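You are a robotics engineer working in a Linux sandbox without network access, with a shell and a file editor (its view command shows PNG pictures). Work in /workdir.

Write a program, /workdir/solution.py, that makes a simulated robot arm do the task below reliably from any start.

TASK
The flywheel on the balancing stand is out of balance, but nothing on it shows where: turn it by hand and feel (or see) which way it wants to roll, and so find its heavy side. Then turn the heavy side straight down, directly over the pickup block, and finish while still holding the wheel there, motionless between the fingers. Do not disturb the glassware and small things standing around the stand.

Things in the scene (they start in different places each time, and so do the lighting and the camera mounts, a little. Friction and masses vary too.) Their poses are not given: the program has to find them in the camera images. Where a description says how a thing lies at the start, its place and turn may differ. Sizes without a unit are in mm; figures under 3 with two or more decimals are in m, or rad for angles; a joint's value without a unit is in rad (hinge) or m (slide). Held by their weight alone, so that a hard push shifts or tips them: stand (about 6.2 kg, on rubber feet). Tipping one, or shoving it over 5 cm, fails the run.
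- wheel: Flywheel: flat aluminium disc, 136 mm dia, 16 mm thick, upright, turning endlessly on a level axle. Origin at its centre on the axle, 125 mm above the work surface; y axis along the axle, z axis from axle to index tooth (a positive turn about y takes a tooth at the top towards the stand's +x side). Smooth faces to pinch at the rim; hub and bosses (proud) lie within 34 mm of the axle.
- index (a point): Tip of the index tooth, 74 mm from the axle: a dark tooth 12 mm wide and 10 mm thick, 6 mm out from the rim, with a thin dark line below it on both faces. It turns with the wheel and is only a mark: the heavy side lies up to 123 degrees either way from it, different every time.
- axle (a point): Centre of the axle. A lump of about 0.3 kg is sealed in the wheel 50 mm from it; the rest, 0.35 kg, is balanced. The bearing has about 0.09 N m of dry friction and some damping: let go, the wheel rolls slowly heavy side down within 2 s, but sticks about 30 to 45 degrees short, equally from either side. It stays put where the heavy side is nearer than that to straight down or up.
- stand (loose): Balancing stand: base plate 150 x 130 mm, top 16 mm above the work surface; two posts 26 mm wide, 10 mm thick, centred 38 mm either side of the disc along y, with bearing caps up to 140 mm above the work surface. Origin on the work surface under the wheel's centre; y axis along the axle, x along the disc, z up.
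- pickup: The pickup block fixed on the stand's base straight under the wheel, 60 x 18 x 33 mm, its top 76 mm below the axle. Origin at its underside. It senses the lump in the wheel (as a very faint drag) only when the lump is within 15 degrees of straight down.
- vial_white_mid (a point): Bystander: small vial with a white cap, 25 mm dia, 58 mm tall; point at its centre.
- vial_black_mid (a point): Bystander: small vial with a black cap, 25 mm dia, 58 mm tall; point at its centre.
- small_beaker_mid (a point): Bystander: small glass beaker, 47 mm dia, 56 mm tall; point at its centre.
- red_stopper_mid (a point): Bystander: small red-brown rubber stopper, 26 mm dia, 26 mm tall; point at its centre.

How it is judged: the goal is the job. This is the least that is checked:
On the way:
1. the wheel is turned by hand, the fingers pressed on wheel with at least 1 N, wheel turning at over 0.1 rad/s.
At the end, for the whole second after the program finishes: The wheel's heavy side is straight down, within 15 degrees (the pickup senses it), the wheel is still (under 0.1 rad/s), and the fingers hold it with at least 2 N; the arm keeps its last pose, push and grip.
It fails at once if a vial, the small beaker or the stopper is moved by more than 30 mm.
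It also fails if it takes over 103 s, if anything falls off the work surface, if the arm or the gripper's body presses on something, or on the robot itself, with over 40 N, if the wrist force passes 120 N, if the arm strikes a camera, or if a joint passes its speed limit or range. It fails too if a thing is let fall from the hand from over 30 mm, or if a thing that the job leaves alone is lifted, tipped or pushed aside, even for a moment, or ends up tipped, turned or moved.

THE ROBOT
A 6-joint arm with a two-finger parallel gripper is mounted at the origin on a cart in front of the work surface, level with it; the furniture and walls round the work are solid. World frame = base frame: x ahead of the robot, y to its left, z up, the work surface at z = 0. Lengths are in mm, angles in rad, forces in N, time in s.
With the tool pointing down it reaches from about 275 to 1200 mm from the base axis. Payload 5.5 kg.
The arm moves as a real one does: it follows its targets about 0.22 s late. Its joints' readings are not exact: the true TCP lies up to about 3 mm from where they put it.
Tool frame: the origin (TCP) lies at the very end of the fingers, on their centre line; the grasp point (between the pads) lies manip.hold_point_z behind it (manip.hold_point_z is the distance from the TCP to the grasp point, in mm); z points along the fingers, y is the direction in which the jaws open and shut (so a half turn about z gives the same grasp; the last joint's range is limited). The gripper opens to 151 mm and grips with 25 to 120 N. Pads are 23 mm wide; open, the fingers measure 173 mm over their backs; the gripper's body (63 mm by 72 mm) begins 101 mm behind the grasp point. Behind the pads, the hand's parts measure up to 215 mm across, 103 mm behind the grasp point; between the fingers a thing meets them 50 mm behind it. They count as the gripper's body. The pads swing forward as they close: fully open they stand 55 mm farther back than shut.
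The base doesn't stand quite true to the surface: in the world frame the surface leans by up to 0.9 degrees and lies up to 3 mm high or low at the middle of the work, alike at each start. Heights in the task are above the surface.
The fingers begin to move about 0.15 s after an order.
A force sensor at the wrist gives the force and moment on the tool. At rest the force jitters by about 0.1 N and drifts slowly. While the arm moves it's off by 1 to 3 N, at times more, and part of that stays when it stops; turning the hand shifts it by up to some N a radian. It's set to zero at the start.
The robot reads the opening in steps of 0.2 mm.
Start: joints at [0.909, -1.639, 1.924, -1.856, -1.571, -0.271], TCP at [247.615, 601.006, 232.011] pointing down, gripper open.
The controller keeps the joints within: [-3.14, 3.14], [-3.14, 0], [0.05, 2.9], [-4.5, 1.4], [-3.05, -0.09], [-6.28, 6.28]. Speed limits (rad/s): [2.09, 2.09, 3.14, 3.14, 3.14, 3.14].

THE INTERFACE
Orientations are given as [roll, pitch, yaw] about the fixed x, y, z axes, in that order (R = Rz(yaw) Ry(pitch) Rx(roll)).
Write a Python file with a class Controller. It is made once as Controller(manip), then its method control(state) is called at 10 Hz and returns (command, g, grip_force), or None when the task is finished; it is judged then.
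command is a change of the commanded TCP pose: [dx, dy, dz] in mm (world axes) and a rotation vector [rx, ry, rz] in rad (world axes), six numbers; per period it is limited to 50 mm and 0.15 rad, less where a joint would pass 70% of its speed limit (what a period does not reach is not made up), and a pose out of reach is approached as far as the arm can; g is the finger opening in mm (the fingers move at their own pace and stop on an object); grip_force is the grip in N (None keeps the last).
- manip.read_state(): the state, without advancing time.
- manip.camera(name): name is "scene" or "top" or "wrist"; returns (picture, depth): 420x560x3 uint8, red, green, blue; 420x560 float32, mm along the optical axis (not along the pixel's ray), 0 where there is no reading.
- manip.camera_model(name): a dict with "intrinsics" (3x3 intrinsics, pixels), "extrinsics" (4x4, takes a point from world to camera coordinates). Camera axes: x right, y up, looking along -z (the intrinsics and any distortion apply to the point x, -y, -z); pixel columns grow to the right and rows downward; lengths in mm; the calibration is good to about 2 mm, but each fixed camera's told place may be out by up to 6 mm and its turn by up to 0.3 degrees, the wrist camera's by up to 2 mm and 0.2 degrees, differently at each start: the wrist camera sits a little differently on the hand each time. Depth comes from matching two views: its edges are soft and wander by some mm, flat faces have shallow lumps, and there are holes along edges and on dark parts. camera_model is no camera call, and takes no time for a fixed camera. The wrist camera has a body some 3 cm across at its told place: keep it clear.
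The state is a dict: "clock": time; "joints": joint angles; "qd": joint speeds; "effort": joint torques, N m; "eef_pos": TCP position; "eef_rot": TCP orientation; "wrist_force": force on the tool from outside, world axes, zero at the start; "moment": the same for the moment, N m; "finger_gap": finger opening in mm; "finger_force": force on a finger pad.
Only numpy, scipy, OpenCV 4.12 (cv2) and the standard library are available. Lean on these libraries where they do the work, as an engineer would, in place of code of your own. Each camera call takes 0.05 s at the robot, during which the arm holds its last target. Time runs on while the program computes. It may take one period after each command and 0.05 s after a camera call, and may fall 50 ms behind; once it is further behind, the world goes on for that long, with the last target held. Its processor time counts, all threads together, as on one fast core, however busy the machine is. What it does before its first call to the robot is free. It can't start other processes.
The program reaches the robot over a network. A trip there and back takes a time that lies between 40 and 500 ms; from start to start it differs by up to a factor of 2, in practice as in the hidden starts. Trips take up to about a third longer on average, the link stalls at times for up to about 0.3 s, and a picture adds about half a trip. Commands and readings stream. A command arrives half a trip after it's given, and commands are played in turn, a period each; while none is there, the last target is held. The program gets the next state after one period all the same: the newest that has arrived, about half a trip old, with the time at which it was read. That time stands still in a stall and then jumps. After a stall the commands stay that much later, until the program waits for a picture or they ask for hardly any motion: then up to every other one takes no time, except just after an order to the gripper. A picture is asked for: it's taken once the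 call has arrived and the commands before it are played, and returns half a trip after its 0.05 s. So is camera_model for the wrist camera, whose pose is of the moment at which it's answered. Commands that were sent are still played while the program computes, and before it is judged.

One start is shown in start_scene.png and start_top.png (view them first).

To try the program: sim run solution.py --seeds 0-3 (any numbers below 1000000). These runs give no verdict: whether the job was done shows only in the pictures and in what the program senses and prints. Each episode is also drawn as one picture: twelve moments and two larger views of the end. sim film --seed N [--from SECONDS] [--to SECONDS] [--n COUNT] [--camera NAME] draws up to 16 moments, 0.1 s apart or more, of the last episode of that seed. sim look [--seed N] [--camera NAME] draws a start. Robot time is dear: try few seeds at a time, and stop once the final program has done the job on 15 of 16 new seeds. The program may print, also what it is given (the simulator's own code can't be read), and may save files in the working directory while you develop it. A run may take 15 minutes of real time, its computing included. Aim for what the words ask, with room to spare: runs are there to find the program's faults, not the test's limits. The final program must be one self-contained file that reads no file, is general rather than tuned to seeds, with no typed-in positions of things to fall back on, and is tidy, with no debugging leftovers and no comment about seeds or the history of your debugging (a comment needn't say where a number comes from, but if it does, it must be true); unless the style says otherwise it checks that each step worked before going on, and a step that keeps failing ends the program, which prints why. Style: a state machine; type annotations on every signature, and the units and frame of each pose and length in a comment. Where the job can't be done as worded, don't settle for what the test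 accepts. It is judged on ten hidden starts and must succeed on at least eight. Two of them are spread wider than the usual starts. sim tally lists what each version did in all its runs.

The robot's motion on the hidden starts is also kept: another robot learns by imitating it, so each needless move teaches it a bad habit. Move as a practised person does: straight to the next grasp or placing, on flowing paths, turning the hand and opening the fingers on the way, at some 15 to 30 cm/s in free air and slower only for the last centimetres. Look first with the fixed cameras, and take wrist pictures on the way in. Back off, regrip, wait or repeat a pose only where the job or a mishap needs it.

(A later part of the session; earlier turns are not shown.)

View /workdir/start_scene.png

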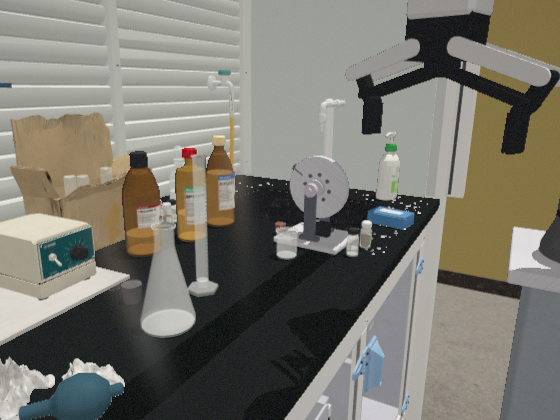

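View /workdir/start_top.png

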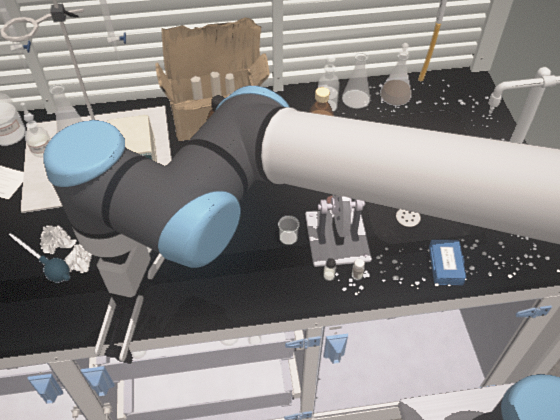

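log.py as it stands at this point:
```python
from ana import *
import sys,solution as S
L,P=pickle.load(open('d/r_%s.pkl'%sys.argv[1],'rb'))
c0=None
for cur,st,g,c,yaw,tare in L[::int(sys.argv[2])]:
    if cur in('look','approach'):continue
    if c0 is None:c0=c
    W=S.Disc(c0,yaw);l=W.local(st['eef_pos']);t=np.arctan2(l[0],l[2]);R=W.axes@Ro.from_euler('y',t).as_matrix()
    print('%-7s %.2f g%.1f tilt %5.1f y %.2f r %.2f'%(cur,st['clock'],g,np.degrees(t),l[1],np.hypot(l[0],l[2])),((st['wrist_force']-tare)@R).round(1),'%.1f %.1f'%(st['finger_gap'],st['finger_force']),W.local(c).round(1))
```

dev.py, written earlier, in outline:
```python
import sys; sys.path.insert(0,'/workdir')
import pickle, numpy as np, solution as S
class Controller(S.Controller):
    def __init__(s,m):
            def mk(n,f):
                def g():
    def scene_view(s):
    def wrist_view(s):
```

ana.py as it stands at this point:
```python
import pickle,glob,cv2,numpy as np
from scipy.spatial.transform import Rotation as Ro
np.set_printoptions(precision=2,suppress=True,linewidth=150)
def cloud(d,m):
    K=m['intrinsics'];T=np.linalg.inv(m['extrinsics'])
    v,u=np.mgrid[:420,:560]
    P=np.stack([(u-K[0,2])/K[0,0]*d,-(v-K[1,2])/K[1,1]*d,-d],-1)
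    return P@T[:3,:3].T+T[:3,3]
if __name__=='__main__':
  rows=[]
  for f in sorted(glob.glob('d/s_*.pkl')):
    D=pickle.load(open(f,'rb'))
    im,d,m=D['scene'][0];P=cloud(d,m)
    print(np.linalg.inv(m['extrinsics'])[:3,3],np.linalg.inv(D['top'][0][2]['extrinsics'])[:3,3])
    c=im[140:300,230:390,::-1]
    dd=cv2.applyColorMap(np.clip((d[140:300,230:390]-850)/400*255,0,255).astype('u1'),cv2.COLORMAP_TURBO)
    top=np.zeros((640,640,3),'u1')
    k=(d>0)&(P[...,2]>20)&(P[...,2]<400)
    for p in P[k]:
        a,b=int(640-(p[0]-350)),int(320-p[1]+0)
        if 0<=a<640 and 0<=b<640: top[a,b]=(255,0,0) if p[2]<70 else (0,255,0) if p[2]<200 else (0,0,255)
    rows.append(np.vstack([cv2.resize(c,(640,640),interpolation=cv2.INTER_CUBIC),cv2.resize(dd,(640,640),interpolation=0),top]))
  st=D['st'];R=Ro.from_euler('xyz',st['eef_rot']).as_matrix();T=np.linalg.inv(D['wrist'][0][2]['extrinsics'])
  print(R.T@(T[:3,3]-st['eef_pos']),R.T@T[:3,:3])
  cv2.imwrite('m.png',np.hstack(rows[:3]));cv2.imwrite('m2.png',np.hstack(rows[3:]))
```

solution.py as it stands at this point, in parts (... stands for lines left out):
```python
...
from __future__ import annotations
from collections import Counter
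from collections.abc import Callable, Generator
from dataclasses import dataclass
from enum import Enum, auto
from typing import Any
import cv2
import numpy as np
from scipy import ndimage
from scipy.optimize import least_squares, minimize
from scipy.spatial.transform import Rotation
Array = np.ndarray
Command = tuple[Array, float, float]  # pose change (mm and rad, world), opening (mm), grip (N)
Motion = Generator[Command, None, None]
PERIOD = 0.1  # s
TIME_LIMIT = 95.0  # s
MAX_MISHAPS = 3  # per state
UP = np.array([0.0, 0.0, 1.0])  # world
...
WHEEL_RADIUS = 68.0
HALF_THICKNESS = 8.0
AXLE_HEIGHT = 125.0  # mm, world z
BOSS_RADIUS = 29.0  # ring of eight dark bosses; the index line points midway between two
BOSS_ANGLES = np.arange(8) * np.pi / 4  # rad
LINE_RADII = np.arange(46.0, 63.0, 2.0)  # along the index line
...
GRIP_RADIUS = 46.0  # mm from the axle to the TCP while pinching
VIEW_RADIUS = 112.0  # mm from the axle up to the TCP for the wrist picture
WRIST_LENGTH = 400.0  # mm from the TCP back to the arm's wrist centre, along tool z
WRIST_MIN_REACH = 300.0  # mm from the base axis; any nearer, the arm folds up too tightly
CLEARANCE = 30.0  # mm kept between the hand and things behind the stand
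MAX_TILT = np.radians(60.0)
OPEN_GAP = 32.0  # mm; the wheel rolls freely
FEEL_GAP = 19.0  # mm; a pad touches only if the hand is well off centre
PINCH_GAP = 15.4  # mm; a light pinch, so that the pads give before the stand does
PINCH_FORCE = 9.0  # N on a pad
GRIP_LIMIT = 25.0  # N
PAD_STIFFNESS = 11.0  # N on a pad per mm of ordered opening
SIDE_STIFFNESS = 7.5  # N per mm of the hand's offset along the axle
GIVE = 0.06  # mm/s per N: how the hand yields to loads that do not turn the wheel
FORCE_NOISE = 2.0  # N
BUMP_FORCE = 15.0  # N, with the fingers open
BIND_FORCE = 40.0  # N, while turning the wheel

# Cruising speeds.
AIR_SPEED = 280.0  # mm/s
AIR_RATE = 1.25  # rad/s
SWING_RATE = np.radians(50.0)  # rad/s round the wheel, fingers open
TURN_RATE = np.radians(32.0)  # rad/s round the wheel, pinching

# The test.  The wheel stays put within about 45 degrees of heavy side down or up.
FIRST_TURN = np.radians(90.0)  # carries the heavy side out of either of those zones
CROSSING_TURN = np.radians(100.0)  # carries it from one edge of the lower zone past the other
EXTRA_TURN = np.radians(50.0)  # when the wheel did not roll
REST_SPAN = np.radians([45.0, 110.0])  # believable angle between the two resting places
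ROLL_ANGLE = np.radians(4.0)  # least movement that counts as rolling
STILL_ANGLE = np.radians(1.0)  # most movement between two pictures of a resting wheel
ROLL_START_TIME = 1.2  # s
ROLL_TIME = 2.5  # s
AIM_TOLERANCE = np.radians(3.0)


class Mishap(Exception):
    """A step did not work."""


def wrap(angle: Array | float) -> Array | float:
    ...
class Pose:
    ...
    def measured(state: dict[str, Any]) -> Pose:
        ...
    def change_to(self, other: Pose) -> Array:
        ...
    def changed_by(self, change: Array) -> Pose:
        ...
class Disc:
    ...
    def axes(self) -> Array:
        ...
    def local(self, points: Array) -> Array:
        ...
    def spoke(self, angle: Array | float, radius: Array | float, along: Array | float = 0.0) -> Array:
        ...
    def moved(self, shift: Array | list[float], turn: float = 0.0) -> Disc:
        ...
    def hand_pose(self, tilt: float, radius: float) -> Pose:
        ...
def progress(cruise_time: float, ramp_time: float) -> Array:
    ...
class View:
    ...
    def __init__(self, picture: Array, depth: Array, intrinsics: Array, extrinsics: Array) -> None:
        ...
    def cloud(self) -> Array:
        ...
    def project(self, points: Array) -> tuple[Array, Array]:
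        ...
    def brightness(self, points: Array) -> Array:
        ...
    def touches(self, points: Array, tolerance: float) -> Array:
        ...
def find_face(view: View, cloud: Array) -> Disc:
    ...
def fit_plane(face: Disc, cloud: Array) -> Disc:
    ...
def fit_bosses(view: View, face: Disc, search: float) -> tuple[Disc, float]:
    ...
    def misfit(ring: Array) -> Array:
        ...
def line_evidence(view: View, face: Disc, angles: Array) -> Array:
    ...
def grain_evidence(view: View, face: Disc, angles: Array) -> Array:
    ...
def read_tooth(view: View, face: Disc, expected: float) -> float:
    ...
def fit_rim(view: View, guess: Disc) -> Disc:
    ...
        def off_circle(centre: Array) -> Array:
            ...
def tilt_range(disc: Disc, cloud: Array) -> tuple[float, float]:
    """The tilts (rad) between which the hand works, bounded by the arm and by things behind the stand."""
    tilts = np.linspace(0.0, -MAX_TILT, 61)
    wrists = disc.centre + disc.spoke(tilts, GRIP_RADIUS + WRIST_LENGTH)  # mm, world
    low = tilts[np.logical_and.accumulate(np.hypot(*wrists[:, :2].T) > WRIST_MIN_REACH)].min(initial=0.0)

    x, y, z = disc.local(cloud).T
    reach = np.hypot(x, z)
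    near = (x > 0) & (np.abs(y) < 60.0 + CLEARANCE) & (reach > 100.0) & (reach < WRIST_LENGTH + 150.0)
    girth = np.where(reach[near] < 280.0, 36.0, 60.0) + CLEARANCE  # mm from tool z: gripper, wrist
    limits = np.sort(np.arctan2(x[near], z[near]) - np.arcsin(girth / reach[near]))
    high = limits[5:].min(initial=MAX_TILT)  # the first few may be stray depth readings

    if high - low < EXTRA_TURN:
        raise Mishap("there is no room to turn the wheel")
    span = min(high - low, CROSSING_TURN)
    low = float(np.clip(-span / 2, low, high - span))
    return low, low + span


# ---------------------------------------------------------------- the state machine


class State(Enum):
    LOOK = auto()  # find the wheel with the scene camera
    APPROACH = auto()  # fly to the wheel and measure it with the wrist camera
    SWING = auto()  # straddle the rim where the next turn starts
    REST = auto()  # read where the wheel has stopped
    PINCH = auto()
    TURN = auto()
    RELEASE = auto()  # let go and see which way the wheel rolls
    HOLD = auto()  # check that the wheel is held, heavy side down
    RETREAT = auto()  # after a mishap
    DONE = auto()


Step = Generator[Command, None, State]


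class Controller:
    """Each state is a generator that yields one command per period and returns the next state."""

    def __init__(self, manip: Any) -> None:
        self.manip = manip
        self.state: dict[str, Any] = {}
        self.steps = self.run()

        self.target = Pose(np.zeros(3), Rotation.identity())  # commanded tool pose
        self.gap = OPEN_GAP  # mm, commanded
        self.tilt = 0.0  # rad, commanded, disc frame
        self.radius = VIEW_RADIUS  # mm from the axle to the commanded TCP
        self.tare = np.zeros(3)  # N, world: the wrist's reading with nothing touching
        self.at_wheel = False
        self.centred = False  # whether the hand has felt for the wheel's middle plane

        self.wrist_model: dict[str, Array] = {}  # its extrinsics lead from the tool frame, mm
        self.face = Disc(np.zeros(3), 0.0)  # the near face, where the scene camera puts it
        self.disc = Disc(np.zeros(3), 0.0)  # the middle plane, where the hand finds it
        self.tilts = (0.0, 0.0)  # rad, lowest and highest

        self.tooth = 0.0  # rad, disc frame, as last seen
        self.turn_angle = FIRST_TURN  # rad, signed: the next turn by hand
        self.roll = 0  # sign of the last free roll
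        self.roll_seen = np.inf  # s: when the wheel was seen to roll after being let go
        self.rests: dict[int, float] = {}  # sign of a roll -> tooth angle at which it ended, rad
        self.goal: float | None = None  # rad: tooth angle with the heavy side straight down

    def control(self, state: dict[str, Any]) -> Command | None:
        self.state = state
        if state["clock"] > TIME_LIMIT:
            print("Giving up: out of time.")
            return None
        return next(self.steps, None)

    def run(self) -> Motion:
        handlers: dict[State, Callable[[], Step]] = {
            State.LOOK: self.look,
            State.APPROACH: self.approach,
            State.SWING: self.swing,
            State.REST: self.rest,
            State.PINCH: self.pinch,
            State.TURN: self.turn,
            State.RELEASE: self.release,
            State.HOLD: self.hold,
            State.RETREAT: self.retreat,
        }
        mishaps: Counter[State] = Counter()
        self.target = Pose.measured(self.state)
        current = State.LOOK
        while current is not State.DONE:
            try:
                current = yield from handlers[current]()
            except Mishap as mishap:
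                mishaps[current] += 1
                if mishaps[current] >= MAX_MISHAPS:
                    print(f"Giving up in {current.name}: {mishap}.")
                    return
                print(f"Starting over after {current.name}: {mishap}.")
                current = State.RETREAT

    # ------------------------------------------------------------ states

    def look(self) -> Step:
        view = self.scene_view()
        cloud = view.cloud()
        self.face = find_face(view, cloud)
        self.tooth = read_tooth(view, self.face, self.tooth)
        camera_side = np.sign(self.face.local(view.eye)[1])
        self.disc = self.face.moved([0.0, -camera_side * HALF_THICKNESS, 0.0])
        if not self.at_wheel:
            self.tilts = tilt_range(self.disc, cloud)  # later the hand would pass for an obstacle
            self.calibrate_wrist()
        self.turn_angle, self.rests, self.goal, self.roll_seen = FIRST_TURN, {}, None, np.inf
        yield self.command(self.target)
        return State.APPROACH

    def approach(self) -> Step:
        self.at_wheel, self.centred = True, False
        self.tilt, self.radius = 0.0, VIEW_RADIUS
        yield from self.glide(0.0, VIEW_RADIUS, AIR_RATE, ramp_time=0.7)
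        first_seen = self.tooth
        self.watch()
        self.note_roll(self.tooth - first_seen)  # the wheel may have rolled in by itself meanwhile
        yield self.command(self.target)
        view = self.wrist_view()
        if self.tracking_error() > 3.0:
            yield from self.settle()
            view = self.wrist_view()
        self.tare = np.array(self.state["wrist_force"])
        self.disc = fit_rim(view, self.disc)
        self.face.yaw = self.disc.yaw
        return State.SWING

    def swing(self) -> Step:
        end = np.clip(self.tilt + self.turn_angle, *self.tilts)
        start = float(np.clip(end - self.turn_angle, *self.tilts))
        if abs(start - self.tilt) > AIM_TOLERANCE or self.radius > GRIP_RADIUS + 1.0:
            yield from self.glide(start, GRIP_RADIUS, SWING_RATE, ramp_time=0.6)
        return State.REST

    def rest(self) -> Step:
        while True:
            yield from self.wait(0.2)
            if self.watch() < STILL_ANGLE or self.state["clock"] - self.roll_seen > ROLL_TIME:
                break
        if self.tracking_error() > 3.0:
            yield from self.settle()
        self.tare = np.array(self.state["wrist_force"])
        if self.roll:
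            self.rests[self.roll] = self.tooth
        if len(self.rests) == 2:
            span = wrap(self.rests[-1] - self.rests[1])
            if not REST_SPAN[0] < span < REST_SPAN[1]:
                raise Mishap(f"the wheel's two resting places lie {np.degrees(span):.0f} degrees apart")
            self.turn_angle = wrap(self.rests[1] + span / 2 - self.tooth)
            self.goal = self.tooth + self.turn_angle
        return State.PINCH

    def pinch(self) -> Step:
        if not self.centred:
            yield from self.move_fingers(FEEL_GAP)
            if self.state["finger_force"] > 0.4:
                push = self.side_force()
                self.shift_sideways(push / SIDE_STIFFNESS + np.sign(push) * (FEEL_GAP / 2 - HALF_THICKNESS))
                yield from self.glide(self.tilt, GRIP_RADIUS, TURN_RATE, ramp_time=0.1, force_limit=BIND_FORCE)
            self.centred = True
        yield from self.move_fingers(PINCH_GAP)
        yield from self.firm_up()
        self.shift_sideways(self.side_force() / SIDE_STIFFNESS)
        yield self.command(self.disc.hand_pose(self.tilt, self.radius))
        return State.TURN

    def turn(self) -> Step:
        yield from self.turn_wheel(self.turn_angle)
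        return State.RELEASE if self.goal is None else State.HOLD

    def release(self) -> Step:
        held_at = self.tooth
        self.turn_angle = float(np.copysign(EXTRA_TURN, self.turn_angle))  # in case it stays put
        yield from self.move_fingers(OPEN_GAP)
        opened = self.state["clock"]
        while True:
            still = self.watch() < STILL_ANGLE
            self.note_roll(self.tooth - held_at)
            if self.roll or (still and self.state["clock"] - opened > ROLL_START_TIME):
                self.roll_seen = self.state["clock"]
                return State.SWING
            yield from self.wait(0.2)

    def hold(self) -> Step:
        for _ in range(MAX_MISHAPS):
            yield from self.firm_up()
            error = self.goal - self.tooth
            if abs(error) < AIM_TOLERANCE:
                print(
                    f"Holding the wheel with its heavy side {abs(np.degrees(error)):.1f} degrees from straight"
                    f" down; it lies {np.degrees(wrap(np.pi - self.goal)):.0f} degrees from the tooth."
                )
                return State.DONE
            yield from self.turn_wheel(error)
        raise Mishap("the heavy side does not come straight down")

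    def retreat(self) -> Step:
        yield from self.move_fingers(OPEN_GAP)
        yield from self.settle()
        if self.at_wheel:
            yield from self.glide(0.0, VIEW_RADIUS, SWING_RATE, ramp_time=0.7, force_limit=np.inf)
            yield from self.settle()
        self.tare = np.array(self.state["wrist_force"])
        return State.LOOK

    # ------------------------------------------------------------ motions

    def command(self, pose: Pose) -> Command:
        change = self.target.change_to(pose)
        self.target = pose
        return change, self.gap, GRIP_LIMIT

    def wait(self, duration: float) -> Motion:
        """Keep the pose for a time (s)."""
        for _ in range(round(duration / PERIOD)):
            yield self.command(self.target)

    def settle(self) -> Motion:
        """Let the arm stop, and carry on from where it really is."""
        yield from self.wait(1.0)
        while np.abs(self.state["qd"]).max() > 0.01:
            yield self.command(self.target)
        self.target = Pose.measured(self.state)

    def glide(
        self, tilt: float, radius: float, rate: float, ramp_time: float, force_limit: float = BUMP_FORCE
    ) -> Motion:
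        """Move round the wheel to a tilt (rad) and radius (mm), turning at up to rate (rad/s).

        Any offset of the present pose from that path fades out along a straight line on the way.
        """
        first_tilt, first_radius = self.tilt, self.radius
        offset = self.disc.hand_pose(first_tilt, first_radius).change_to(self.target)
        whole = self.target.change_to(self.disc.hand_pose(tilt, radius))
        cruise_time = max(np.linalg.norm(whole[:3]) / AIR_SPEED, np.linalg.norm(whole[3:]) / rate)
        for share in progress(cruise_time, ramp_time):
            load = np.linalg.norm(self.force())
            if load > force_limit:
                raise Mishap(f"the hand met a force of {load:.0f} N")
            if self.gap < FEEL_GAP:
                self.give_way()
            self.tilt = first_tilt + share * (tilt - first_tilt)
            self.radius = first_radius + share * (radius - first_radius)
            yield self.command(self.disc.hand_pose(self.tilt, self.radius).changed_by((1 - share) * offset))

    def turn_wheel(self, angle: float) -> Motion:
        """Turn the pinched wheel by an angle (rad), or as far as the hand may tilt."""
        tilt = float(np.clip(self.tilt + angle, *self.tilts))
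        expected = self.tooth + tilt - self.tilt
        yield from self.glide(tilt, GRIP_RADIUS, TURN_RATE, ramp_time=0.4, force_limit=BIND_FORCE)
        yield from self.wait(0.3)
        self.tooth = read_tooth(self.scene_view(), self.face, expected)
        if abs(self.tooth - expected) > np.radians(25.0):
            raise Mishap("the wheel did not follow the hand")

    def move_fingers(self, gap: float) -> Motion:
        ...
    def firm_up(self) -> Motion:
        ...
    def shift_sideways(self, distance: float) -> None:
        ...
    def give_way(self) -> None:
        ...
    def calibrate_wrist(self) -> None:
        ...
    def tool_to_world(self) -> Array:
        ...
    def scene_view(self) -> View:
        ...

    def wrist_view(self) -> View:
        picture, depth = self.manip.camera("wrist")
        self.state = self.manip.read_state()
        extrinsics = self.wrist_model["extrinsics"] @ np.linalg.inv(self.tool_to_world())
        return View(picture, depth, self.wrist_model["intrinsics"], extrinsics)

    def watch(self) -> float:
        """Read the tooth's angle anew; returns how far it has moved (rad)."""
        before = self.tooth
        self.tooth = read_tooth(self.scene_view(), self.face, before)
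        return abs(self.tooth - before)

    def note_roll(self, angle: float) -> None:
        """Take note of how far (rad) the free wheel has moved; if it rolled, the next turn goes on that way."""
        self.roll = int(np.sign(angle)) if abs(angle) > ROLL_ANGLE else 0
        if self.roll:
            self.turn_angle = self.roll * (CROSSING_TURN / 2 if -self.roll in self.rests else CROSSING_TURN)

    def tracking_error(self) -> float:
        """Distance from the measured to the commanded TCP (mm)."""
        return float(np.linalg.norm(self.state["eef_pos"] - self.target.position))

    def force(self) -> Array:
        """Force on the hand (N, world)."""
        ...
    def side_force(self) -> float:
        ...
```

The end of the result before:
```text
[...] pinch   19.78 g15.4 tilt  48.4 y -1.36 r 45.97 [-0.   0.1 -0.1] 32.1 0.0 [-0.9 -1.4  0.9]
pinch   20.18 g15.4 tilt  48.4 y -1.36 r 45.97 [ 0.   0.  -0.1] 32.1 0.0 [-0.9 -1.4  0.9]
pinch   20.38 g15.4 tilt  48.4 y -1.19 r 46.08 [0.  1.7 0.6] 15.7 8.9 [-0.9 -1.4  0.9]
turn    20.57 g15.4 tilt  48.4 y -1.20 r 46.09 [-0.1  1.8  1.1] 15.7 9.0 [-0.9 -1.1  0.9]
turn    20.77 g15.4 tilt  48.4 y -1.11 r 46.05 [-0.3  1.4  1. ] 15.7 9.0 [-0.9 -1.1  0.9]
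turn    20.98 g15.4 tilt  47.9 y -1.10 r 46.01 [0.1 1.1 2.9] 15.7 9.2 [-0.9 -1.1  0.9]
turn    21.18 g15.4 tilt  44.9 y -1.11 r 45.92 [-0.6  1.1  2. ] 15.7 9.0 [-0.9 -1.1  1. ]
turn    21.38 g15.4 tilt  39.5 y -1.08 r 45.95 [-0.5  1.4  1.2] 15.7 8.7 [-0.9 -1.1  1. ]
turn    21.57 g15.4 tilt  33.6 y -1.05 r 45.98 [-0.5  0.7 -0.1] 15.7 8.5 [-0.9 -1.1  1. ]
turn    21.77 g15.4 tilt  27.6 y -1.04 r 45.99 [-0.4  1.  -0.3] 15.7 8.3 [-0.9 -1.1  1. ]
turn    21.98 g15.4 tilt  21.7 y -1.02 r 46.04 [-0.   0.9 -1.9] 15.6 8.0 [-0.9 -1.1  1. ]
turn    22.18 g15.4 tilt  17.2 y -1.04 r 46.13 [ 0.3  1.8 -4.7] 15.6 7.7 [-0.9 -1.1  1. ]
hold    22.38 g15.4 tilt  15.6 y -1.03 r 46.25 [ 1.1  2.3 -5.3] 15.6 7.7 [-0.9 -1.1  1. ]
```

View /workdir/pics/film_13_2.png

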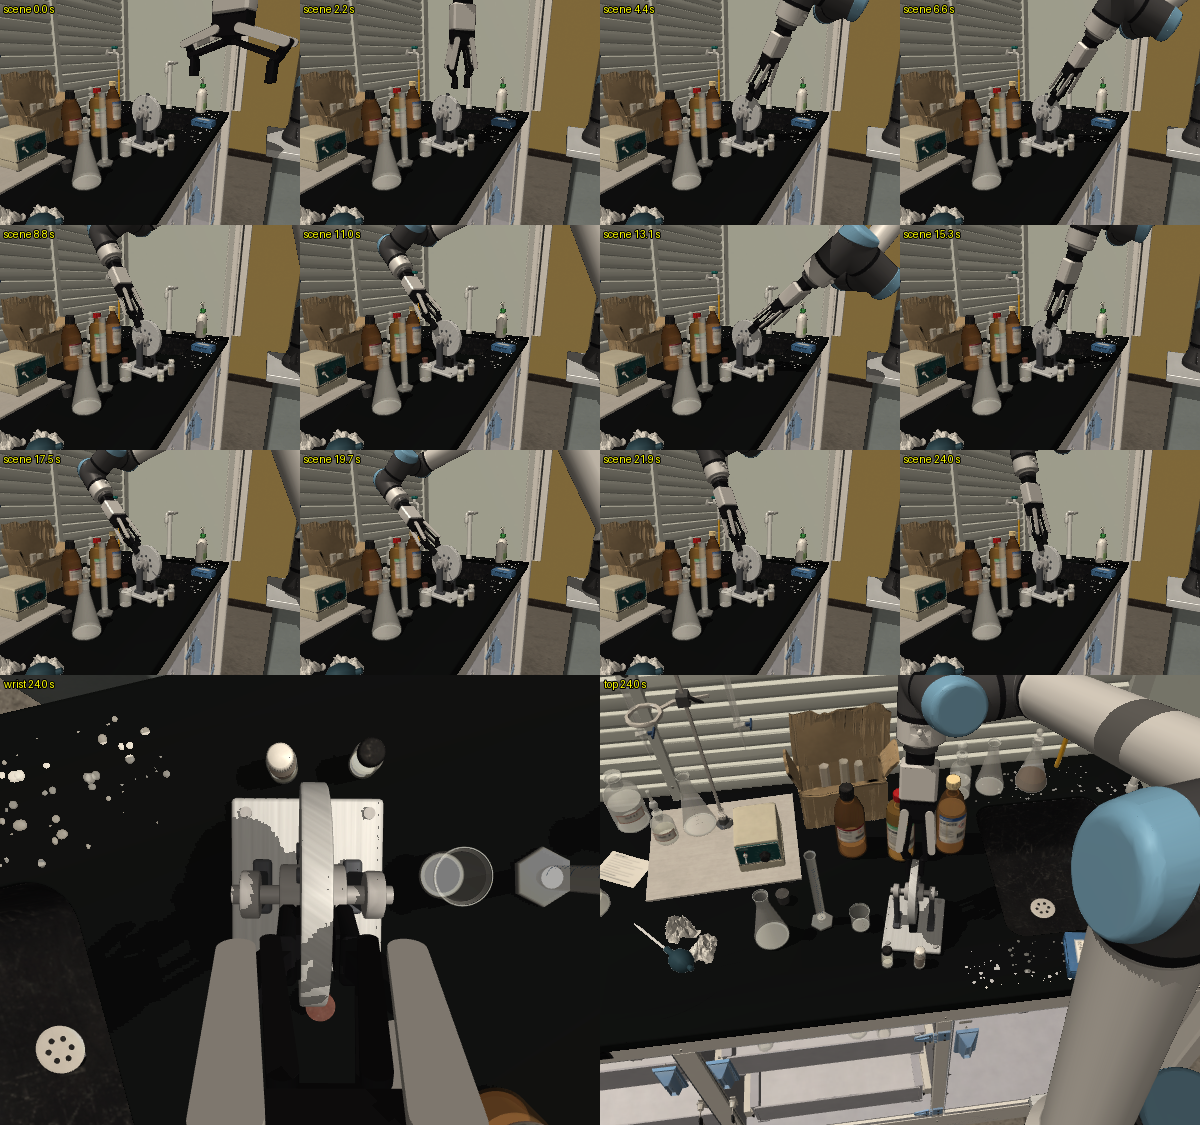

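```bash
cd /workdir; python3 - <<'E'
s=open('solution.py').read()
def rep(a,b):
    global s
    assert s.count(a)==1,a
    s=s.replace(a,b)
rep('''TURN_RATE = np.radians(32.0)  # rad/s round the wheel, pinching
''','''TURN_RATE = np.radians(34.0)  # rad/s round the wheel, pinching
TILT_PACE = 0.6  # relative speed gained per rad of tilt: the folded arm cuts corners if hurried
''')
rep("ROLL_TIME = 2.5  # s\n","ROLL_TIME_LIMIT = 8.0  # s\n")
rep('''        self.roll = 0  # sign of the last free roll
        self.roll_seen = np.inf  # s: when the wheel was seen to roll after being let go
''','''        self.free_from = 0.0  # rad: tooth angle when the wheel was first seen or last let go
        self.roll = 0  # sign of its roll since then
''')
rep('''        self.turn_angle, self.rests, self.goal, self.roll_seen = FIRST_TURN, {}, None, np.inf
''','''        self.free_from, self.turn_angle, self.rests, self.goal = self.tooth, FIRST_TURN, {}, None
''')
rep('''        first_seen = self.tooth
        self.watch()
        self.note_roll(self.tooth - first_seen)  # the wheel may have rolled in by itself meanwhile
''','''        self.watch()  # the wheel may have rolled in by itself meanwhile
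''')
rep('''        while True:
            yield from self.wait(0.2)
            if self.watch() < STILL_ANGLE or self.state["clock"] - self.roll_seen > ROLL_TIME:
                break
''','''        planned_roll, began = self.roll, self.state["clock"]
        yield from self.wait(0.2)
        while not self.watch():
            if self.state["clock"] - began > ROLL_TIME_LIMIT:
                raise Mishap("the wheel does not come to rest")
            yield from self.wait(0.2)
        if self.roll != planned_roll:
            return State.SWING
''')
rep('''        held_at = self.tooth
''','''        self.free_from = self.tooth
''')
rep('''        while True:
            still = self.watch() < STILL_ANGLE
            self.note_roll(self.tooth - held_at)
            if self.roll or (still and self.state["clock"] - opened > ROLL_START_TIME):
                self.roll_seen = self.state["clock"]
                return State.SWING
            yield from self.wait(0.2)
''','''        self.watch()
        while not self.roll and self.state["clock"] - opened < ROLL_START_TIME:
            yield from self.wait(0.2)
            self.watch()
        return State.SWING
''')
a=s.index("    def watch(");b=s.index("    def tracking_error")
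s=s[:a]+'''    def watch(self) -> bool:
        """Look at the free wheel and note any roll; returns whether it has stood still since the last look."""
        before = self.tooth
        self.tooth = read_tooth(self.scene_view(), self.face, before)
        rolled = self.tooth - self.free_from
        self.roll = int(np.sign(rolled)) if abs(rolled) > ROLL_ANGLE else 0
        if self.roll:  # it stops short, so the next turn goes on the same way: to the bottom, or across it
            self.turn_angle = self.roll * (CROSSING_TURN / 2 if -self.roll in self.rests else CROSSING_TURN)
        return abs(self.tooth - before) < STILL_ANGLE

'''+s[b:]
rep('''        if self.at_wheel:
            yield from self.glide(0.0, VIEW_RADIUS, SWING_RATE, ramp_time=0.7, force_limit=np.inf)
''','''        if self.radius < VIEW_RADIUS - 1.0:
            yield from self.glide(0.0, VIEW_RADIUS, SWING_RATE, ramp_time=0.7, force_limit=BIND_FORCE)
''')
rep('''        self.tilt, self.radius = 0.0, VIEW_RADIUS
''','')
rep('''        first_tilt, first_radius = self.tilt, self.radius
        offset = self.disc.hand_pose(first_tilt, first_radius).change_to(self.target)
''','''        first_radius = self.radius
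        first_pace, last_pace = 1 + TILT_PACE * self.tilt, 1 + TILT_PACE * tilt
        offset = self.disc.hand_pose(self.tilt, self.radius).change_to(self.target)
''')
rep('''            self.tilt = first_tilt + share * (tilt - first_tilt)
''','''            self.tilt = (first_pace * (last_pace / first_pace) ** share - 1) / TILT_PACE
''')
rep("TURN_RATE, ramp_time=0.4, force","TURN_RATE, ramp_time=0.5, force")
open('solution.py','w').write(s)
E
sim run dev.py --seeds 10-15 | grep -v drawn
```

```text
seed 10: ran (16.34 s, 0.07 s of it while the program computed)
  peaks (forces smoothed over 0.04 s; joint_speed as a share of its limit): {'wrist_N': 22.32, 'joint_speed': 0.46}
  printed:
    Holding the wheel with its heavy side 0.1 degrees from straight down; it lies 87 degrees from the tooth.
    look@0.0(tooth 0.0 tilt 0) approach@0.4(tooth 48.8 tilt 0) swing@3.3(tooth 55.3 tilt 0) rest@5.0(tooth 55.3 tilt -50) pinch@5.4(tooth 54.7 tilt -50) turn@6.3(tooth 54.7 tilt -50) release@10.3(tooth 154.6 tilt 50) swing@10.9(tooth 143.4 tilt 50) rest@10.9(tooth 143.4 tilt 50) pinch@12.1(tooth 131.6 tilt 50) turn@12.7(tooth 131.6 tilt 50) hold@14.8(tooth 93.2 tilt 12)
    547_270 yaw -25.0 tilts [-50.  50.] rests {1: 54.7, -1: 131.6} end tooth 93.2 pad 8.1 F [ 1.7  2.8 -4. ] qd 0.008
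seed 11: ran (16.65 s, 0.07 s of it while the program computed)
  peaks (forces smoothed over 0.04 s; joint_speed as a share of its limit): {'wrist_N': 21.3, 'joint_speed': 0.5}
  printed:
    Holding the wheel with its heavy side 3.0 degrees from straight down; it lies -72 degrees from the tooth.
    look@0.0(tooth 0.0 tilt 0) approach@0.5(tooth -60.0 tilt 0) swing@3.3(tooth -73.2 tilt 0) rest@5.0(tooth -73.2 tilt 50) pinch@5.4(tooth -73.1 tilt 50) turn@6.5(tooth -73.1 tilt 50) release@10.6(tooth -171.7 tilt -50) swing@11.2(tooth -161.4 tilt -50) rest@11.2(tooth -161.4 tilt -50) pinch@12.4(tooth -142.5 tilt -50) turn@13.0(tooth -142.5 tilt -50) hold@15.1(tooth -110.8 tilt -15)
    526_368 yaw -2.5 tilts [-50.  50.] rests {-1: -73.1, 1: -142.5} end tooth -110.8 pad 6.9 F [  3.5   6.  -12.2] qd 0.006
seed 12: ran (23.17 s, 0.06 s of it while the program computed)
  peaks (forces smoothed over 0.04 s; joint_speed as a share of its limit): {'wrist_N': 22.04, 'joint_speed': 0.53}
  printed:
    Holding the wheel with its heavy side 2.8 degrees from straight down; it lies 110 degrees from the tooth.
    look@0.0(tooth 0.0 tilt 0) approach@0.5(tooth 37.2 tilt 0) swing@3.4(tooth 38.4 tilt 0) rest@4.9(tooth 38.4 tilt -40) pinch@5.4(tooth 38.1 tilt -40) turn@6.4(tooth 38.1 tilt -40) release@10.2(tooth 126.5 tilt 50) swing@11.0(tooth 110.5 tilt 50) rest@11.0(tooth 110.5 tilt 50) pinch@11.9(tooth 102.2 tilt 50) turn@12.6(tooth 102.2 tilt 50) release@16.7(tooth 6.4 tilt -50) swing@17.4(tooth 26.5 tilt -50) rest@17.4(tooth 26.5 tilt -50) pinch@18.9(tooth 38.4 tilt -50) turn@19.6(tooth 38.4 tilt -50) hold@21.6(tooth 67.5 tilt -18)
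    521_267 yaw -3.7 tilts [-50.  50.] rests {-1: 102.2, 1: 38.4} end tooth 67.5 pad 6.8 F [  4.2   2.8 -11.4] qd 0.006
seed 13: ran (16.24 s, 0.06 s of it while the program computed)
  peaks (forces smoothed over 0.04 s; joint_speed as a share of its limit): {'wrist_N': 20.94, 'joint_speed': 0.47}
  printed:
    Holding the wheel with its heavy side 2.0 degrees from straight down; it lies 68 degrees from the tooth.
    look@0.0(tooth 0.0 tilt 0) approach@0.4(tooth 74.7 tilt 0) swing@3.4(tooth 81.4 tilt 0) rest@5.2(tooth 81.4 tilt -55) pinch@5.6(tooth 81.4 tilt -55) turn@6.5(tooth 81.4 tilt -55) release@10.6(tooth 177.7 tilt 45) swing@11.2(tooth 161.5 tilt 45) rest@11.2(tooth 161.5 tilt 45) pinch@12.3(tooth 142.5 tilt 45) turn@12.9(tooth 142.5 tilt 45) hold@14.8(tooth 113.9 tilt 14)
    598_211 yaw -7.4 tilts [-55.  45.] rests {1: 81.4, -1: 142.5} end tooth 113.9 pad 8.1 F [ 0.4  2.1 -7.9] qd 0.005
seed 14: ran (22.55 s, 0.07 s of it while the program computed)
  peaks (forces smoothed over 0.04 s; joint_speed as a share of its limit): {'wrist_N': 17.94, 'joint_speed': 0.48}
  printed:
    Holding the wheel with its heavy side 1.2 degrees from straight down; it lies 96 degrees from the tooth.
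    look@0.0(tooth 0.0 tilt 0) approach@0.4(tooth 46.1 tilt 0) swing@3.7(tooth 48.3 tilt 0) rest@5.0(tooth 48.3 tilt -34) pinch@5.4(tooth 49.0 tilt -34) turn@6.3(tooth 49.0 tilt -34) release@9.9(tooth 139.0 tilt 56) swing@10.5(tooth 129.7 tilt 56) rest@10.5(tooth 129.7 tilt 56) pinch@11.7(tooth 119.5 tilt 56) turn@12.3(tooth 119.5 tilt 56) release@16.3(tooth 21.1 tilt -44) swing@16.9(tooth 32.9 tilt -44) rest@16.9(tooth 32.9 tilt -44) pinch@18.4(tooth 49.0 tilt -44) turn@19.0(tooth 49.0 tilt -44) hold@21.1(tooth 83.0 tilt -9)
    515_332 yaw 34.4 tilts [-44.  56.] rests {-1: 119.5, 1: 49.0} end tooth 83.0 pad 6.7 F [-0.3  2.6 -7.7] qd 0.008
seed 15: ran (22.55 s, 0.08 s of it while the program computed)
  peaks (forces smoothed over 0.04 s; joint_speed as a share of its limit): {'wrist_N': 22.73, 'joint_speed': 0.53}
  printed:
    Holding the wheel with its heavy side 2.4 degrees from straight down; it lies 100 degrees from the tooth.
    look@0.0(tooth 0.0 tilt 0) approach@0.5(tooth 41.0 tilt 0) swing@3.3(tooth 43.5 tilt 0) rest@4.8(tooth 43.5 tilt -41) pinch@5.3(tooth 43.8 tilt -41) turn@6.2(tooth 43.8 tilt -41) release@9.9(tooth 133.3 tilt 49) swing@10.5(tooth 125.5 tilt 49) rest@10.5(tooth 125.5 tilt 49) pinch@11.8(tooth 116.7 tilt 49) turn@12.4(tooth 116.7 tilt 49) release@16.4(tooth 16.9 tilt -51) swing@17.0(tooth 29.4 tilt -51) rest@17.0(tooth 29.4 tilt -51) pinch@18.3(tooth 43.6 tilt -51) turn@18.9(tooth 43.6 tilt -51) hold@21.0(tooth 77.7 tilt -15)
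    571_296 yaw -1.7 tilts [-51.  49.] rests {-1: 116.7, 1: 43.6} end tooth 77.7 pad 6.7 F [  3.    4.7 -12.1] qd 0.009
6 run
```

```bash
cd /workdir; python3 log.py 571_296 2 | grep -v -e swing -e rest; python3 log.py 526_368 2 | grep -v -e swing -e rest
```

```text
pinch   5.03 g19.0 tilt -40.7 y 0.05 r 46.98 [-0.2  0.   0.1] 32.1 0.0 [0. 0. 0.]
pinch   5.45 g19.0 tilt -41.1 y -0.00 r 46.02 [-0.1  0.1  0.2] 32.1 0.0 [0. 0. 0.]
pinch   5.65 g15.4 tilt -41.1 y 0.00 r 46.01 [-0.1  0.1  0.2] 19.0 0.0 [0. 0. 0.]
pinch   5.85 g15.4 tilt -41.1 y -0.01 r 46.00 [-0.1  0.1  0.1] 19.0 0.0 [0. 0. 0.]
pinch   6.06 g15.4 tilt -40.8 y 0.81 r 46.21 [-0.5  8.8  2.4] 15.7 8.1 [-0.   1.2  0. ]
turn    6.25 g15.4 tilt -40.9 y 0.82 r 46.21 [-0.3  8.4  2.2] 15.7 8.0 [-0.   1.3  0. ]
turn    6.46 g15.4 tilt -40.9 y 1.18 r 46.16 [-1.   2.5  5.7] 15.6 8.5 [-0.   1.3  0. ]
turn    6.66 g15.4 tilt -40.3 y 1.31 r 46.07 [-1.5 -0.4 10.6] 15.6 9.0 [-0.1  1.3  0.1]
turn    6.86 g15.4 tilt -37.4 y 1.47 r 45.93 [-2.8 -2.7 18.3] 15.7 10.0 [-0.2  1.3  0.2]
turn    7.05 g15.4 tilt -33.2 y 1.56 r 45.82 [-3.1 -3.6 19.7] 15.7 10.1 [-0.3  1.3  0.4]
turn    7.26 g15.4 tilt -28.4 y 1.57 r 45.92 [-3.1 -3.4 16.1] 15.7 9.6 [-0.4  1.2  0.6]
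turn    7.46 g15.4 tilt -23.9 y 1.56 r 45.97 [-2.2 -2.  10.8] 15.6 8.8 [-0.5  1.2  0.7]
turn    7.66 g15.4 tilt -18.9 y 1.54 r 46.09 [-2.1 -0.7  7. ] 15.6 8.2 [-0.5  1.2  0.7]
turn    7.85 g15.4 tilt -13.7 y 1.54 r 46.14 [-0.4 -0.8  4.5] 15.6 7.9 [-0.5  1.2  0.8]
turn    8.05 g15.4 tilt  -7.8 y 1.53 r 46.16 [-1.2  1.3  3.1] 15.6 7.8 [-0.5  1.2  0.8]
turn    8.25 g15.4 tilt  -1.5 y 1.54 r 46.16 [-1.2  1.8  1.3] 15.6 7.8 [-0.5  1.2  0.8]
turn    8.45 g15.4 tilt   5.4 y 1.54 r 46.12 [-1.1  1.7  1.1] 15.6 8.0 [-0.5  1.2  0.8]
turn    8.66 g15.4 tilt  13.1 y 1.53 r 46.05 [-1.2  2.9  0. ] 15.6 8.2 [-0.5  1.2  0.8]
turn    8.86 g15.4 tilt  21.0 y 1.53 r 45.93 [-1.8  2.2 -0. ] 15.6 8.5 [-0.5  1.2  0.8]
turn    9.06 g15.4 tilt  29.6 y 1.51 r 45.79 [-1.5  2.3  0.2] 15.6 8.9 [-0.5  1.3  0.8]
turn    9.26 g15.4 tilt  38.5 y 1.48 r 45.64 [-1.1  3.5  0.9] 15.6 9.4 [-0.5  1.3  0.8]
turn    9.45 g15.4 tilt  44.7 y 1.43 r 45.57 [-1.3  3.9 -0.8] 15.6 9.7 [-0.5  1.3  0.8]
release 9.65 g32.0 tilt  47.2 y 1.46 r 45.63 [-1.4  3.3 -3.3] 15.6 9.5 [-0.5  1.3  0.8]
release 10.07 g32.0 tilt  47.5 y 1.47 r 45.69 [-1.3  2.7 -5.2] 15.6 9.2 [-0.5  1.3  0.8]
pinch   11.55 g15.4 tilt  47.7 y 1.28 r 46.14 [-0.1  0.   0. ] 32.1 0.0 [-0.5  1.3  0.8]
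pinch   11.98 g15.4 tilt  47.7 y 1.27 r 46.14 [-0.1 -0.  -0.1] 32.1 0.0 [-0.5  1.3  0.8]
pinch   12.18 g15.4 tilt  47.7 y 1.53 r 46.24 [-0.3  2.9  1.4] 15.7 8.2 [-0.5  1.3  0.8]
turn    12.38 g15.4 tilt  47.7 y 1.55 r 46.28 [-0.3  2.9  1.6] 15.7 9.1 [-0.5  1.7  0.8]
turn    12.58 g15.4 tilt  47.7 y 1.67 r 46.24 [-0.4  2.2  1.8] 15.7 9.1 [-0.5  1.7  0.8]
turn    12.78 g15.4 tilt  47.4 y 1.69 r 46.22 [0.3 1.7 3.9] 15.7 9.3 [-0.5  1.7  0.8]
turn    12.97 g15.4 tilt  44.0 y 1.71 r 46.14 [-0.   1.4  6. ] 15.7 9.4 [-0.5  1.7  0.8]
turn    13.18 g15.4 tilt  36.3 y 1.77 r 46.24 [-1.6  1.   7.2] 15.7 9.0 [-0.4  1.7  0.9]
turn    13.38 g15.4 tilt  26.7 y 1.81 r 46.42 [-0.9 -0.1  5.4] 15.7 8.6 [-0.4  1.7  0.9]
turn    13.57 g15.4 tilt  18.2 y 1.82 r 46.56 [-0.9 -0.6  4.9] 15.7 8.3 [-0.4  1.7  0.9]
turn    13.78 g15.4 tilt   9.7 y 1.83 r 46.67 [ 0.3 -1.2  5.8] 15.7 8.1 [-0.4  1.7  1. ]
turn    13.97 g15.4 tilt   2.4 y 1.83 r 46.74 [-0.1 -1.7  6.1] 15.6 8.0 [-0.4  1.7  1. ]
turn    14.18 g15.4 tilt  -4.9 y 1.82 r 46.77 [ 0.7 -3.   6.7] 15.6 8.0 [-0.4  1.7  1.1]
turn    14.38 g15.4 tilt -11.3 y 1.81 r 46.78 [ 1.5 -3.1  7.8] 15.6 8.1 [-0.4  1.7  1.2]
turn    14.57 g15.4 tilt -17.1 y 1.79 r 46.75 [ 0.3 -4.8  8.9] 15.6 8.3 [-0.4  1.6  1.2]
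turn    14.78 g15.4 tilt -22.7 y 1.78 r 46.71 [ 0.7 -5.6  9.6] 15.6 8.5 [-0.5  1.6  1.3]
turn    14.97 g15.4 tilt -27.9 y 1.77 r 46.64 [ 1.5 -5.9 10. ] 15.6 8.7 [-0.5  1.6  1.4]
turn    15.18 g15.4 tilt -33.0 y 1.74 r 46.57 [ 1.5 -5.1  9.5] 15.6 8.8 [-0.6  1.5  1.5]
turn    15.38 g15.4 tilt -37.5 y 1.70 r 46.48 [ 2.1 -5.2  6.5] 15.6 8.4 [-0.6  1.5  1.5]
turn    15.58 g15.4 tilt -42.0 y 1.66 r 46.45 [ 2.9 -4.9  2.6] 15.6 8.1 [-0.6  1.4  1.5]
turn    15.78 g15.4 tilt -45.8 y 1.59 r 46.51 [ 3.1 -3.  -5. ] 15.6 7.6 [-0.6  1.4  1.5]
turn    15.97 g15.4 tilt -48.6 y 1.45 r 46.76 [  4.   -1.2 -14.4] 15.6 6.9 [-0.6  1.4  1.5]
release 16.18 g32.0 tilt -49.7 y 1.37 r 47.08 [  3.2   0.1 -15.5] 15.6 6.8 [-0.6  1.4  1.5]
release 16.61 g32.0 tilt -49.9 y 1.35 r 47.19 [  2.9   0.3 -15.8] 15.6 6.8 [-0.6  1.4  1.5]
pinch   18.07 g15.4 tilt -50.1 y 1.41 r 47.43 [-0.1 -0.1 -0.1] 32.1 0.0 [-0.6  1.4  1.5]
pinch   18.50 g15.4 tilt -50.1 y 1.42 r 47.43 [-0.   0.  -0.1] 32.1 0.0 [-0.6  1.4  1.5]
pinch   18.70 g15.4 tilt -50.1 y 1.39 r 47.45 [-0.1 -0.9  4. ] 15.7 7.3 [-0.6  1.4  1.5]
turn    18.90 g15.4 tilt -50.1 y 1.37 r 47.47 [-0.1 -0.8  3. ] 15.6 8.0 [-0.6  1.3  1.5]
turn    19.10 g15.4 tilt -50.1 y 1.32 r 47.46 [-0.1 -0.7  2.5] 15.6 7.9 [-0.6  1.3  1.5]
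turn    19.29 g15.4 tilt -50.0 y 1.32 r 47.43 [-0.4 -0.2  3.3] 15.6 8.0 [-0.6  1.3  1.5]
turn    19.50 g15.4 tilt -48.1 y 1.42 r 47.22 [-1.  -2.7 18.7] 15.6 9.9 [-0.7  1.3  1.6]
turn    19.70 g15.4 tilt -43.6 y 1.62 r 46.53 [-1.8 -5.6 21.6] 15.6 10.3 [-0.9  1.3  1.8]
turn    19.90 g15.4 tilt -37.5 y 1.74 r 46.16 [-2.6 -6.8 21.4] 15.6 10.3 [-1.   1.2  2. ]
turn    20.10 g15.4 tilt -30.9 y 1.75 r 46.29 [-3.  -5.9 19.1] 15.6 9.9 [-1.2  1.2  2.2]
turn    20.29 g15.4 tilt -24.6 y 1.68 r 46.48 [-1.2 -3.2  8.2] 15.6 8.3 [-1.2  1.1  2.3]
turn    20.49 g15.4 tilt -19.4 y 1.49 r 46.81 [ 0.8  1.7 -6.5] 15.6 6.9 [-1.2  1.1  2.3]
turn    20.70 g15.4 tilt -17.1 y 1.28 r 47.34 [ -0.7   4.3 -11.1] 15.6 6.8 [-1.2  1.1  2.3]
hold    21.12 g15.4 tilt -16.7 y 1.25 r 47.61 [ -0.8   4.7 -12.4] 15.6 6.7 [-1.2  1.1  2.3]
pinch   5.19 g19.0 tilt  48.9 y -0.22 r 46.85 [0.7 0.2 0. ] 32.1 0.0 [0. 0. 0.]
pinch   5.61 g19.0 tilt  50.0 y -0.02 r 46.01 [-0.1 -0.2 -0. ] 32.1 0.0 [0. 0. 0.]
pinch   5.81 g19.0 tilt  50.0 y -0.17 r 46.05 [-0.3 -3.   1. ] 19.0 1.3 [ 0.  -1.9  0. ]
pinch   6.01 g15.4 tilt  50.1 y -0.25 r 46.07 [ 0.1 -2.3  1. ] 19.0 1.1 [ 0.  -1.9  0. ]
pinch   6.21 g15.4 tilt  50.0 y -0.92 r 46.01 [-0.2  0.   0. ] 19.0 0.0 [ 0.  -1.9  0. ]
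pinch   6.42 g15.4 tilt  50.0 y -1.80 r 46.13 [-0.3 -0.2  1.6] 15.7 9.3 [-0.  -1.9  0. ]
turn    6.62 g15.4 tilt  50.0 y -1.82 r 46.13 [-0.3  0.9  1.6] 15.7 9.3 [-0.  -1.9  0. ]
turn    6.81 g15.4 tilt  50.0 y -1.80 r 46.09 [0.3 1.8 2.2] 15.7 9.4 [ 0.  -1.9  0. ]
turn    7.02 g15.4 tilt  48.4 y -1.82 r 46.00 [-0.5  2.3  5.3] 15.7 9.7 [ 0.  -1.9  0. ]
turn    7.21 g15.4 tilt  43.0 y -1.78 r 46.09 [-0.9  2.   9.6] 15.7 9.9 [ 0.1 -1.9  0.1]
turn    7.42 g15.4 tilt  33.8 y -1.69 r 46.33 [-1.1  1.  11.5] 15.7 9.7 [ 0.1 -1.9  0.2]
turn    7.62 g15.4 tilt  24.8 y -1.64 r 46.58 [-0.4  0.4 12.8] 15.7 9.4 [ 0.2 -1.9  0.3]
turn    7.82 g15.4 tilt  16.4 y -1.59 r 46.79 [ 0.3 -0.8 14.7] 15.7 9.2 [ 0.2 -1.9  0.4]
turn    8.02 g15.4 tilt   8.6 y -1.55 r 46.96 [ 0.6 -1.6 14.4] 15.7 8.9 [ 0.3 -1.9  0.6]
turn    8.22 g15.4 tilt   1.4 y -1.53 r 47.04 [ 1.2 -3.  16.3] 15.7 8.9 [ 0.3 -1.9  0.7]
turn    8.41 g15.4 tilt  -4.9 y -1.50 r 47.09 [ 1.7 -4.2 16.9] 15.7 8.9 [ 0.2 -1.9  0.9]
turn    8.62 g15.4 tilt -11.4 y -1.47 r 47.10 [ 1.6 -5.5 18.6] 15.7 9.0 [ 0.2 -2.   1.1]
turn    8.82 g15.4 tilt -17.2 y -1.48 r 47.07 [ 2.1 -6.3 19.1] 15.7 9.2 [ 0.1 -2.   1.3]
turn    9.02 g15.4 tilt -22.6 y -1.47 r 47.04 [ 2.1 -7.4 19.4] 15.7 9.4 [ 0.  -2.1  1.4]
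turn    9.22 g15.4 tilt -27.6 y -1.49 r 46.99 [ 3.6 -7.3 19. ] 15.7 9.4 [-0.1 -2.2  1.6]
turn    9.42 g15.4 tilt -32.5 y -1.54 r 46.88 [ 4.6 -5.7 14.5] 15.7 9.0 [-0.2 -2.2  1.8]
turn    9.61 g15.4 tilt -36.9 y -1.60 r 46.83 [ 5.1 -4.6 11.2] 15.7 8.7 [-0.2 -2.2  1.8]
turn    9.82 g15.4 tilt -41.4 y -1.66 r 46.82 [ 5.6 -3.6  5.7] 15.7 8.4 [-0.3 -2.3  1.9]
turn    10.02 g15.4 tilt -45.2 y -1.83 r 46.94 [ 5.6 -0.2 -3.3] 15.6 7.8 [-0.3 -2.3  1.9]
turn    10.21 g15.4 tilt -47.3 y -1.99 r 47.19 [  4.5   2.3 -10.1] 15.6 7.2 [-0.3 -2.3  1.9]
release 10.65 g32.0 tilt -48.0 y -2.06 r 47.31 [  4.    3.6 -12.6] 15.6 7.1 [-0.3 -2.3  1.9]
release 10.85 g32.0 tilt -48.2 y -2.15 r 47.36 [-0.3 -0.2  0.5] 20.7 0.0 [-0.3 -2.3  1.9]
pinch   12.52 g15.4 tilt -48.5 y -2.29 r 47.42 [ 0.   0.  -0.1] 32.1 0.0 [-0.3 -2.3  1.9]
pinch   12.72 g15.4 tilt -48.5 y -2.29 r 47.42 [ 0.1  0.  -0.1] 26.9 0.0 [-0.3 -2.3  1.9]
pinch   12.92 g15.4 tilt -48.4 y -2.03 r 47.51 [-0.4  2.2  2.9] 15.7 8.1 [-0.3 -2.   1.9]
turn    13.12 g15.4 tilt -48.3 y -2.02 r 47.52 [-0.4  2.1  2.9] 15.7 8.1 [-0.3 -2.   1.9]
turn    13.32 g15.4 tilt -48.4 y -1.98 r 47.46 [-0.7  0.9  3.1] 15.6 8.1 [-0.3 -2.   1.9]
turn    13.52 g15.4 tilt -47.7 y -1.91 r 47.41 [-0.5 -0.9  8.2] 15.7 8.7 [-0.3 -2.   1.9]
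turn    13.72 g15.4 tilt -44.6 y -1.68 r 47.13 [-1.6 -4.9 19.9] 15.7 10.1 [-0.5 -2.   2.1]
turn    13.91 g15.4 tilt -39.8 y -1.51 r 46.66 [-1.3 -7.3 19.1] 15.7 10.2 [-0.6 -2.   2.2]
turn    14.12 g15.4 tilt -33.7 y -1.46 r 46.59 [-2.9 -7.8 19.7] 15.7 10.0 [-0.7 -2.1  2.4]
turn    14.32 g15.4 tilt -27.4 y -1.51 r 46.78 [-2.9 -6.8 15.1] 15.7 9.3 [-0.8 -2.2  2.5]
turn    14.52 g15.4 tilt -21.4 y -1.67 r 46.99 [ 0.4 -2.2  0.8] 15.6 7.5 [-0.8 -2.2  2.6]
turn    14.71 g15.4 tilt -18.0 y -1.98 r 47.43 [ 0.1  4.2 -9.7] 15.6 6.9 [-0.8 -2.2  2.6]
hold    14.92 g15.4 tilt -16.8 y -2.12 r 47.76 [ -0.4   5.8 -11.7] 15.6 6.9 [-0.8 -2.2  2.6]
```

```bash
cd /workdir; python3 - <<'E'
s=open('solution.py').read()
def rep(a,b):
    global s
    assert s.count(a)==1,a
    s=s.replace(a,b)
rep('''        cruise_time = max(np.linalg.norm(whole[:3]) / AIR_SPEED, np.linalg.norm(whole[3:]) / rate)
''','''        mean_rate = rate * np.sqrt(first_pace * last_pace)
        cruise_time = max(np.linalg.norm(whole[:3]) / AIR_SPEED, np.linalg.norm(whole[3:]) / mean_rate)
''')
rep("turning at up to rate (rad/s).","turning at a rate (rad/s at zero tilt).")
rep("SWING_RATE = np.radians(50.0)","SWING_RATE = np.radians(58.0)")
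rep("TURN_RATE = np.radians(34.0)","TURN_RATE = np.radians(33.0)")
open('solution.py','w').write(s)
E
cat > fault.py <<'E'
import sys; sys.path.insert(0,'/workdir')
import dev, solution as S
class Controller(dev.Controller):
    done=False
    def give_way(s):
        super().give_way()
        if not s.done and abs(s.tilt)<.1:
            s.done=True; raise S.Mishap('injected')
E
sim run fault.py --seeds 15 | grep -v drawn
cat > t7.py <<'E'
from ana import *
import solution as S
om=S.minimize;fun=[]
def mm(*a,**k):
    r=om(*a,**k);fun.append(-r.fun);return r
S.minimize=mm
for f in sorted(glob.glob('d/r_*.pkl')):
    L,P=pickle.load(open(f,'rb'));o=[];fun.clear();sh=[]
    for cam,cur,t,g,d,K,E,c,yaw,tooth in P[1:]:
        if cam!='scene' or cur=='look':continue
        v=S.View(g[...,None],d,K,E);F0=S.Disc(c,yaw);F,ph=S.fit_bosses(v,F0,4.);a=ph+S.BOSS_ANGLES
        l,gr=S.line_evidence(v,F,a),S.grain_evidence(v,F,a);s=l+gr;i=s.argmax();o.append((l[i],gr[i],s[i]-np.sort(s)[-2]));sh.append(np.linalg.norm(F.centre-c))
    o=np.array(o);print(f,'boss min %.2f shift max %.1f last %.1f'%(min(fun),max(sh),sh[-1]),'grain min %.2f'%o[:,1].min(),'hidden',(o[:,0]<.5).sum(),'/',len(o),'worst',o[o[:,2].argmin()])
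E
python3 t7.py
```

```text
seed 15: ran (34.69 s, 0.14 s of it while the program computed)
  peaks (forces smoothed over 0.04 s; joint_speed as a share of its limit): {'wrist_N': 23.1, 'joint_speed': 0.53}
  printed:
    Starting over after TURN: injected.
    Holding the wheel with its heavy side 1.0 degrees from straight down; it lies 100 degrees from the tooth.
    look@0.0(tooth 0.0 tilt 0) approach@0.5(tooth 41.0 tilt 0) swing@3.3(tooth 43.5 tilt 0) rest@4.9(tooth 43.5 tilt -41) pinch@5.3(tooth 43.9 tilt -41) turn@6.2(tooth 43.9 tilt -41) retreat@8.1(tooth 43.9 tilt -5) look@11.5(tooth 43.9 tilt 0) approach@11.8(tooth 77.1 tilt 0) swing@13.2(tooth 77.1 tilt 0) rest@14.8(tooth 77.1 tilt -41) pinch@15.2(tooth 77.1 tilt -41) turn@16.1(tooth 77.1 tilt -41) release@20.1(tooth 167.1 tilt 49) swing@20.8(tooth 150.1 tilt 49) rest@20.8(tooth 150.1 tilt 49) pinch@22.4(tooth 117.1 tilt 49) turn@23.0(tooth 117.1 tilt 49) release@27.9(tooth 16.9 tilt -51) swing@28.5(tooth 28.7 tilt -51) rest@28.5(tooth 28.7 tilt -51) pinch@29.7(tooth 43.1 tilt -51) turn@30.4(tooth 43.1 tilt -51) hold@33.2(tooth 79.1 tilt -14)
    571_296 yaw -1.8 tilts [-51.  49.] rests {-1: 117.1, 1: 43.1} end tooth 79.1 pad 7.4 F [ 2.2  3.6 -4.2] qd 0.005
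1 run
d/r_515_332.pkl boss min 2.51 shift max 0.5 last 0.3 grain min 0.53 hidden 0 / 14 worst [1.   0.57 0.83]
d/r_521_267.pkl boss min 2.22 shift max 0.5 last 0.5 grain min 0.27 hidden 0 / 12 worst [1.   0.27 0.86]
d/r_526_368.pkl boss min 2.52 shift max 0.9 last 0.2 grain min 0.56 hidden 1 / 8 worst [0.   0.63 0.  ]
d/r_547_270.pkl boss min 1.99 shift max 0.7 last 0.6 grain min 0.20 hidden 6 / 8 worst [0.3  0.25 0.21]
d/r_554_227.pkl boss min 2.68 shift max 0.4 last 0.1 grain min 0.23 hidden 0 / 12 worst [1.   0.38 0.8 ]
d/r_562_322.pkl boss min 2.19 shift max 0.7 last 0.3 grain min 0.52 hidden 1 / 8 worst [0.3  0.61 0.25]
d/r_565_323.pkl boss min 2.42 shift max 1.0 last 0.3 grain min 0.50 hidden 1 / 11 worst [0.3  0.59 0.  ]
d/r_571_296.pkl boss min 2.41 shift max 0.7 last 0.1 grain min 0.38 hidden 2 / 16 worst [0.3  0.52 0.3 ]
d/r_598_211.pkl boss min 2.34 shift max 0.7 last 0.3 grain min 0.40 hidden 5 / 8 worst [0.2  0.53 0.15]
```

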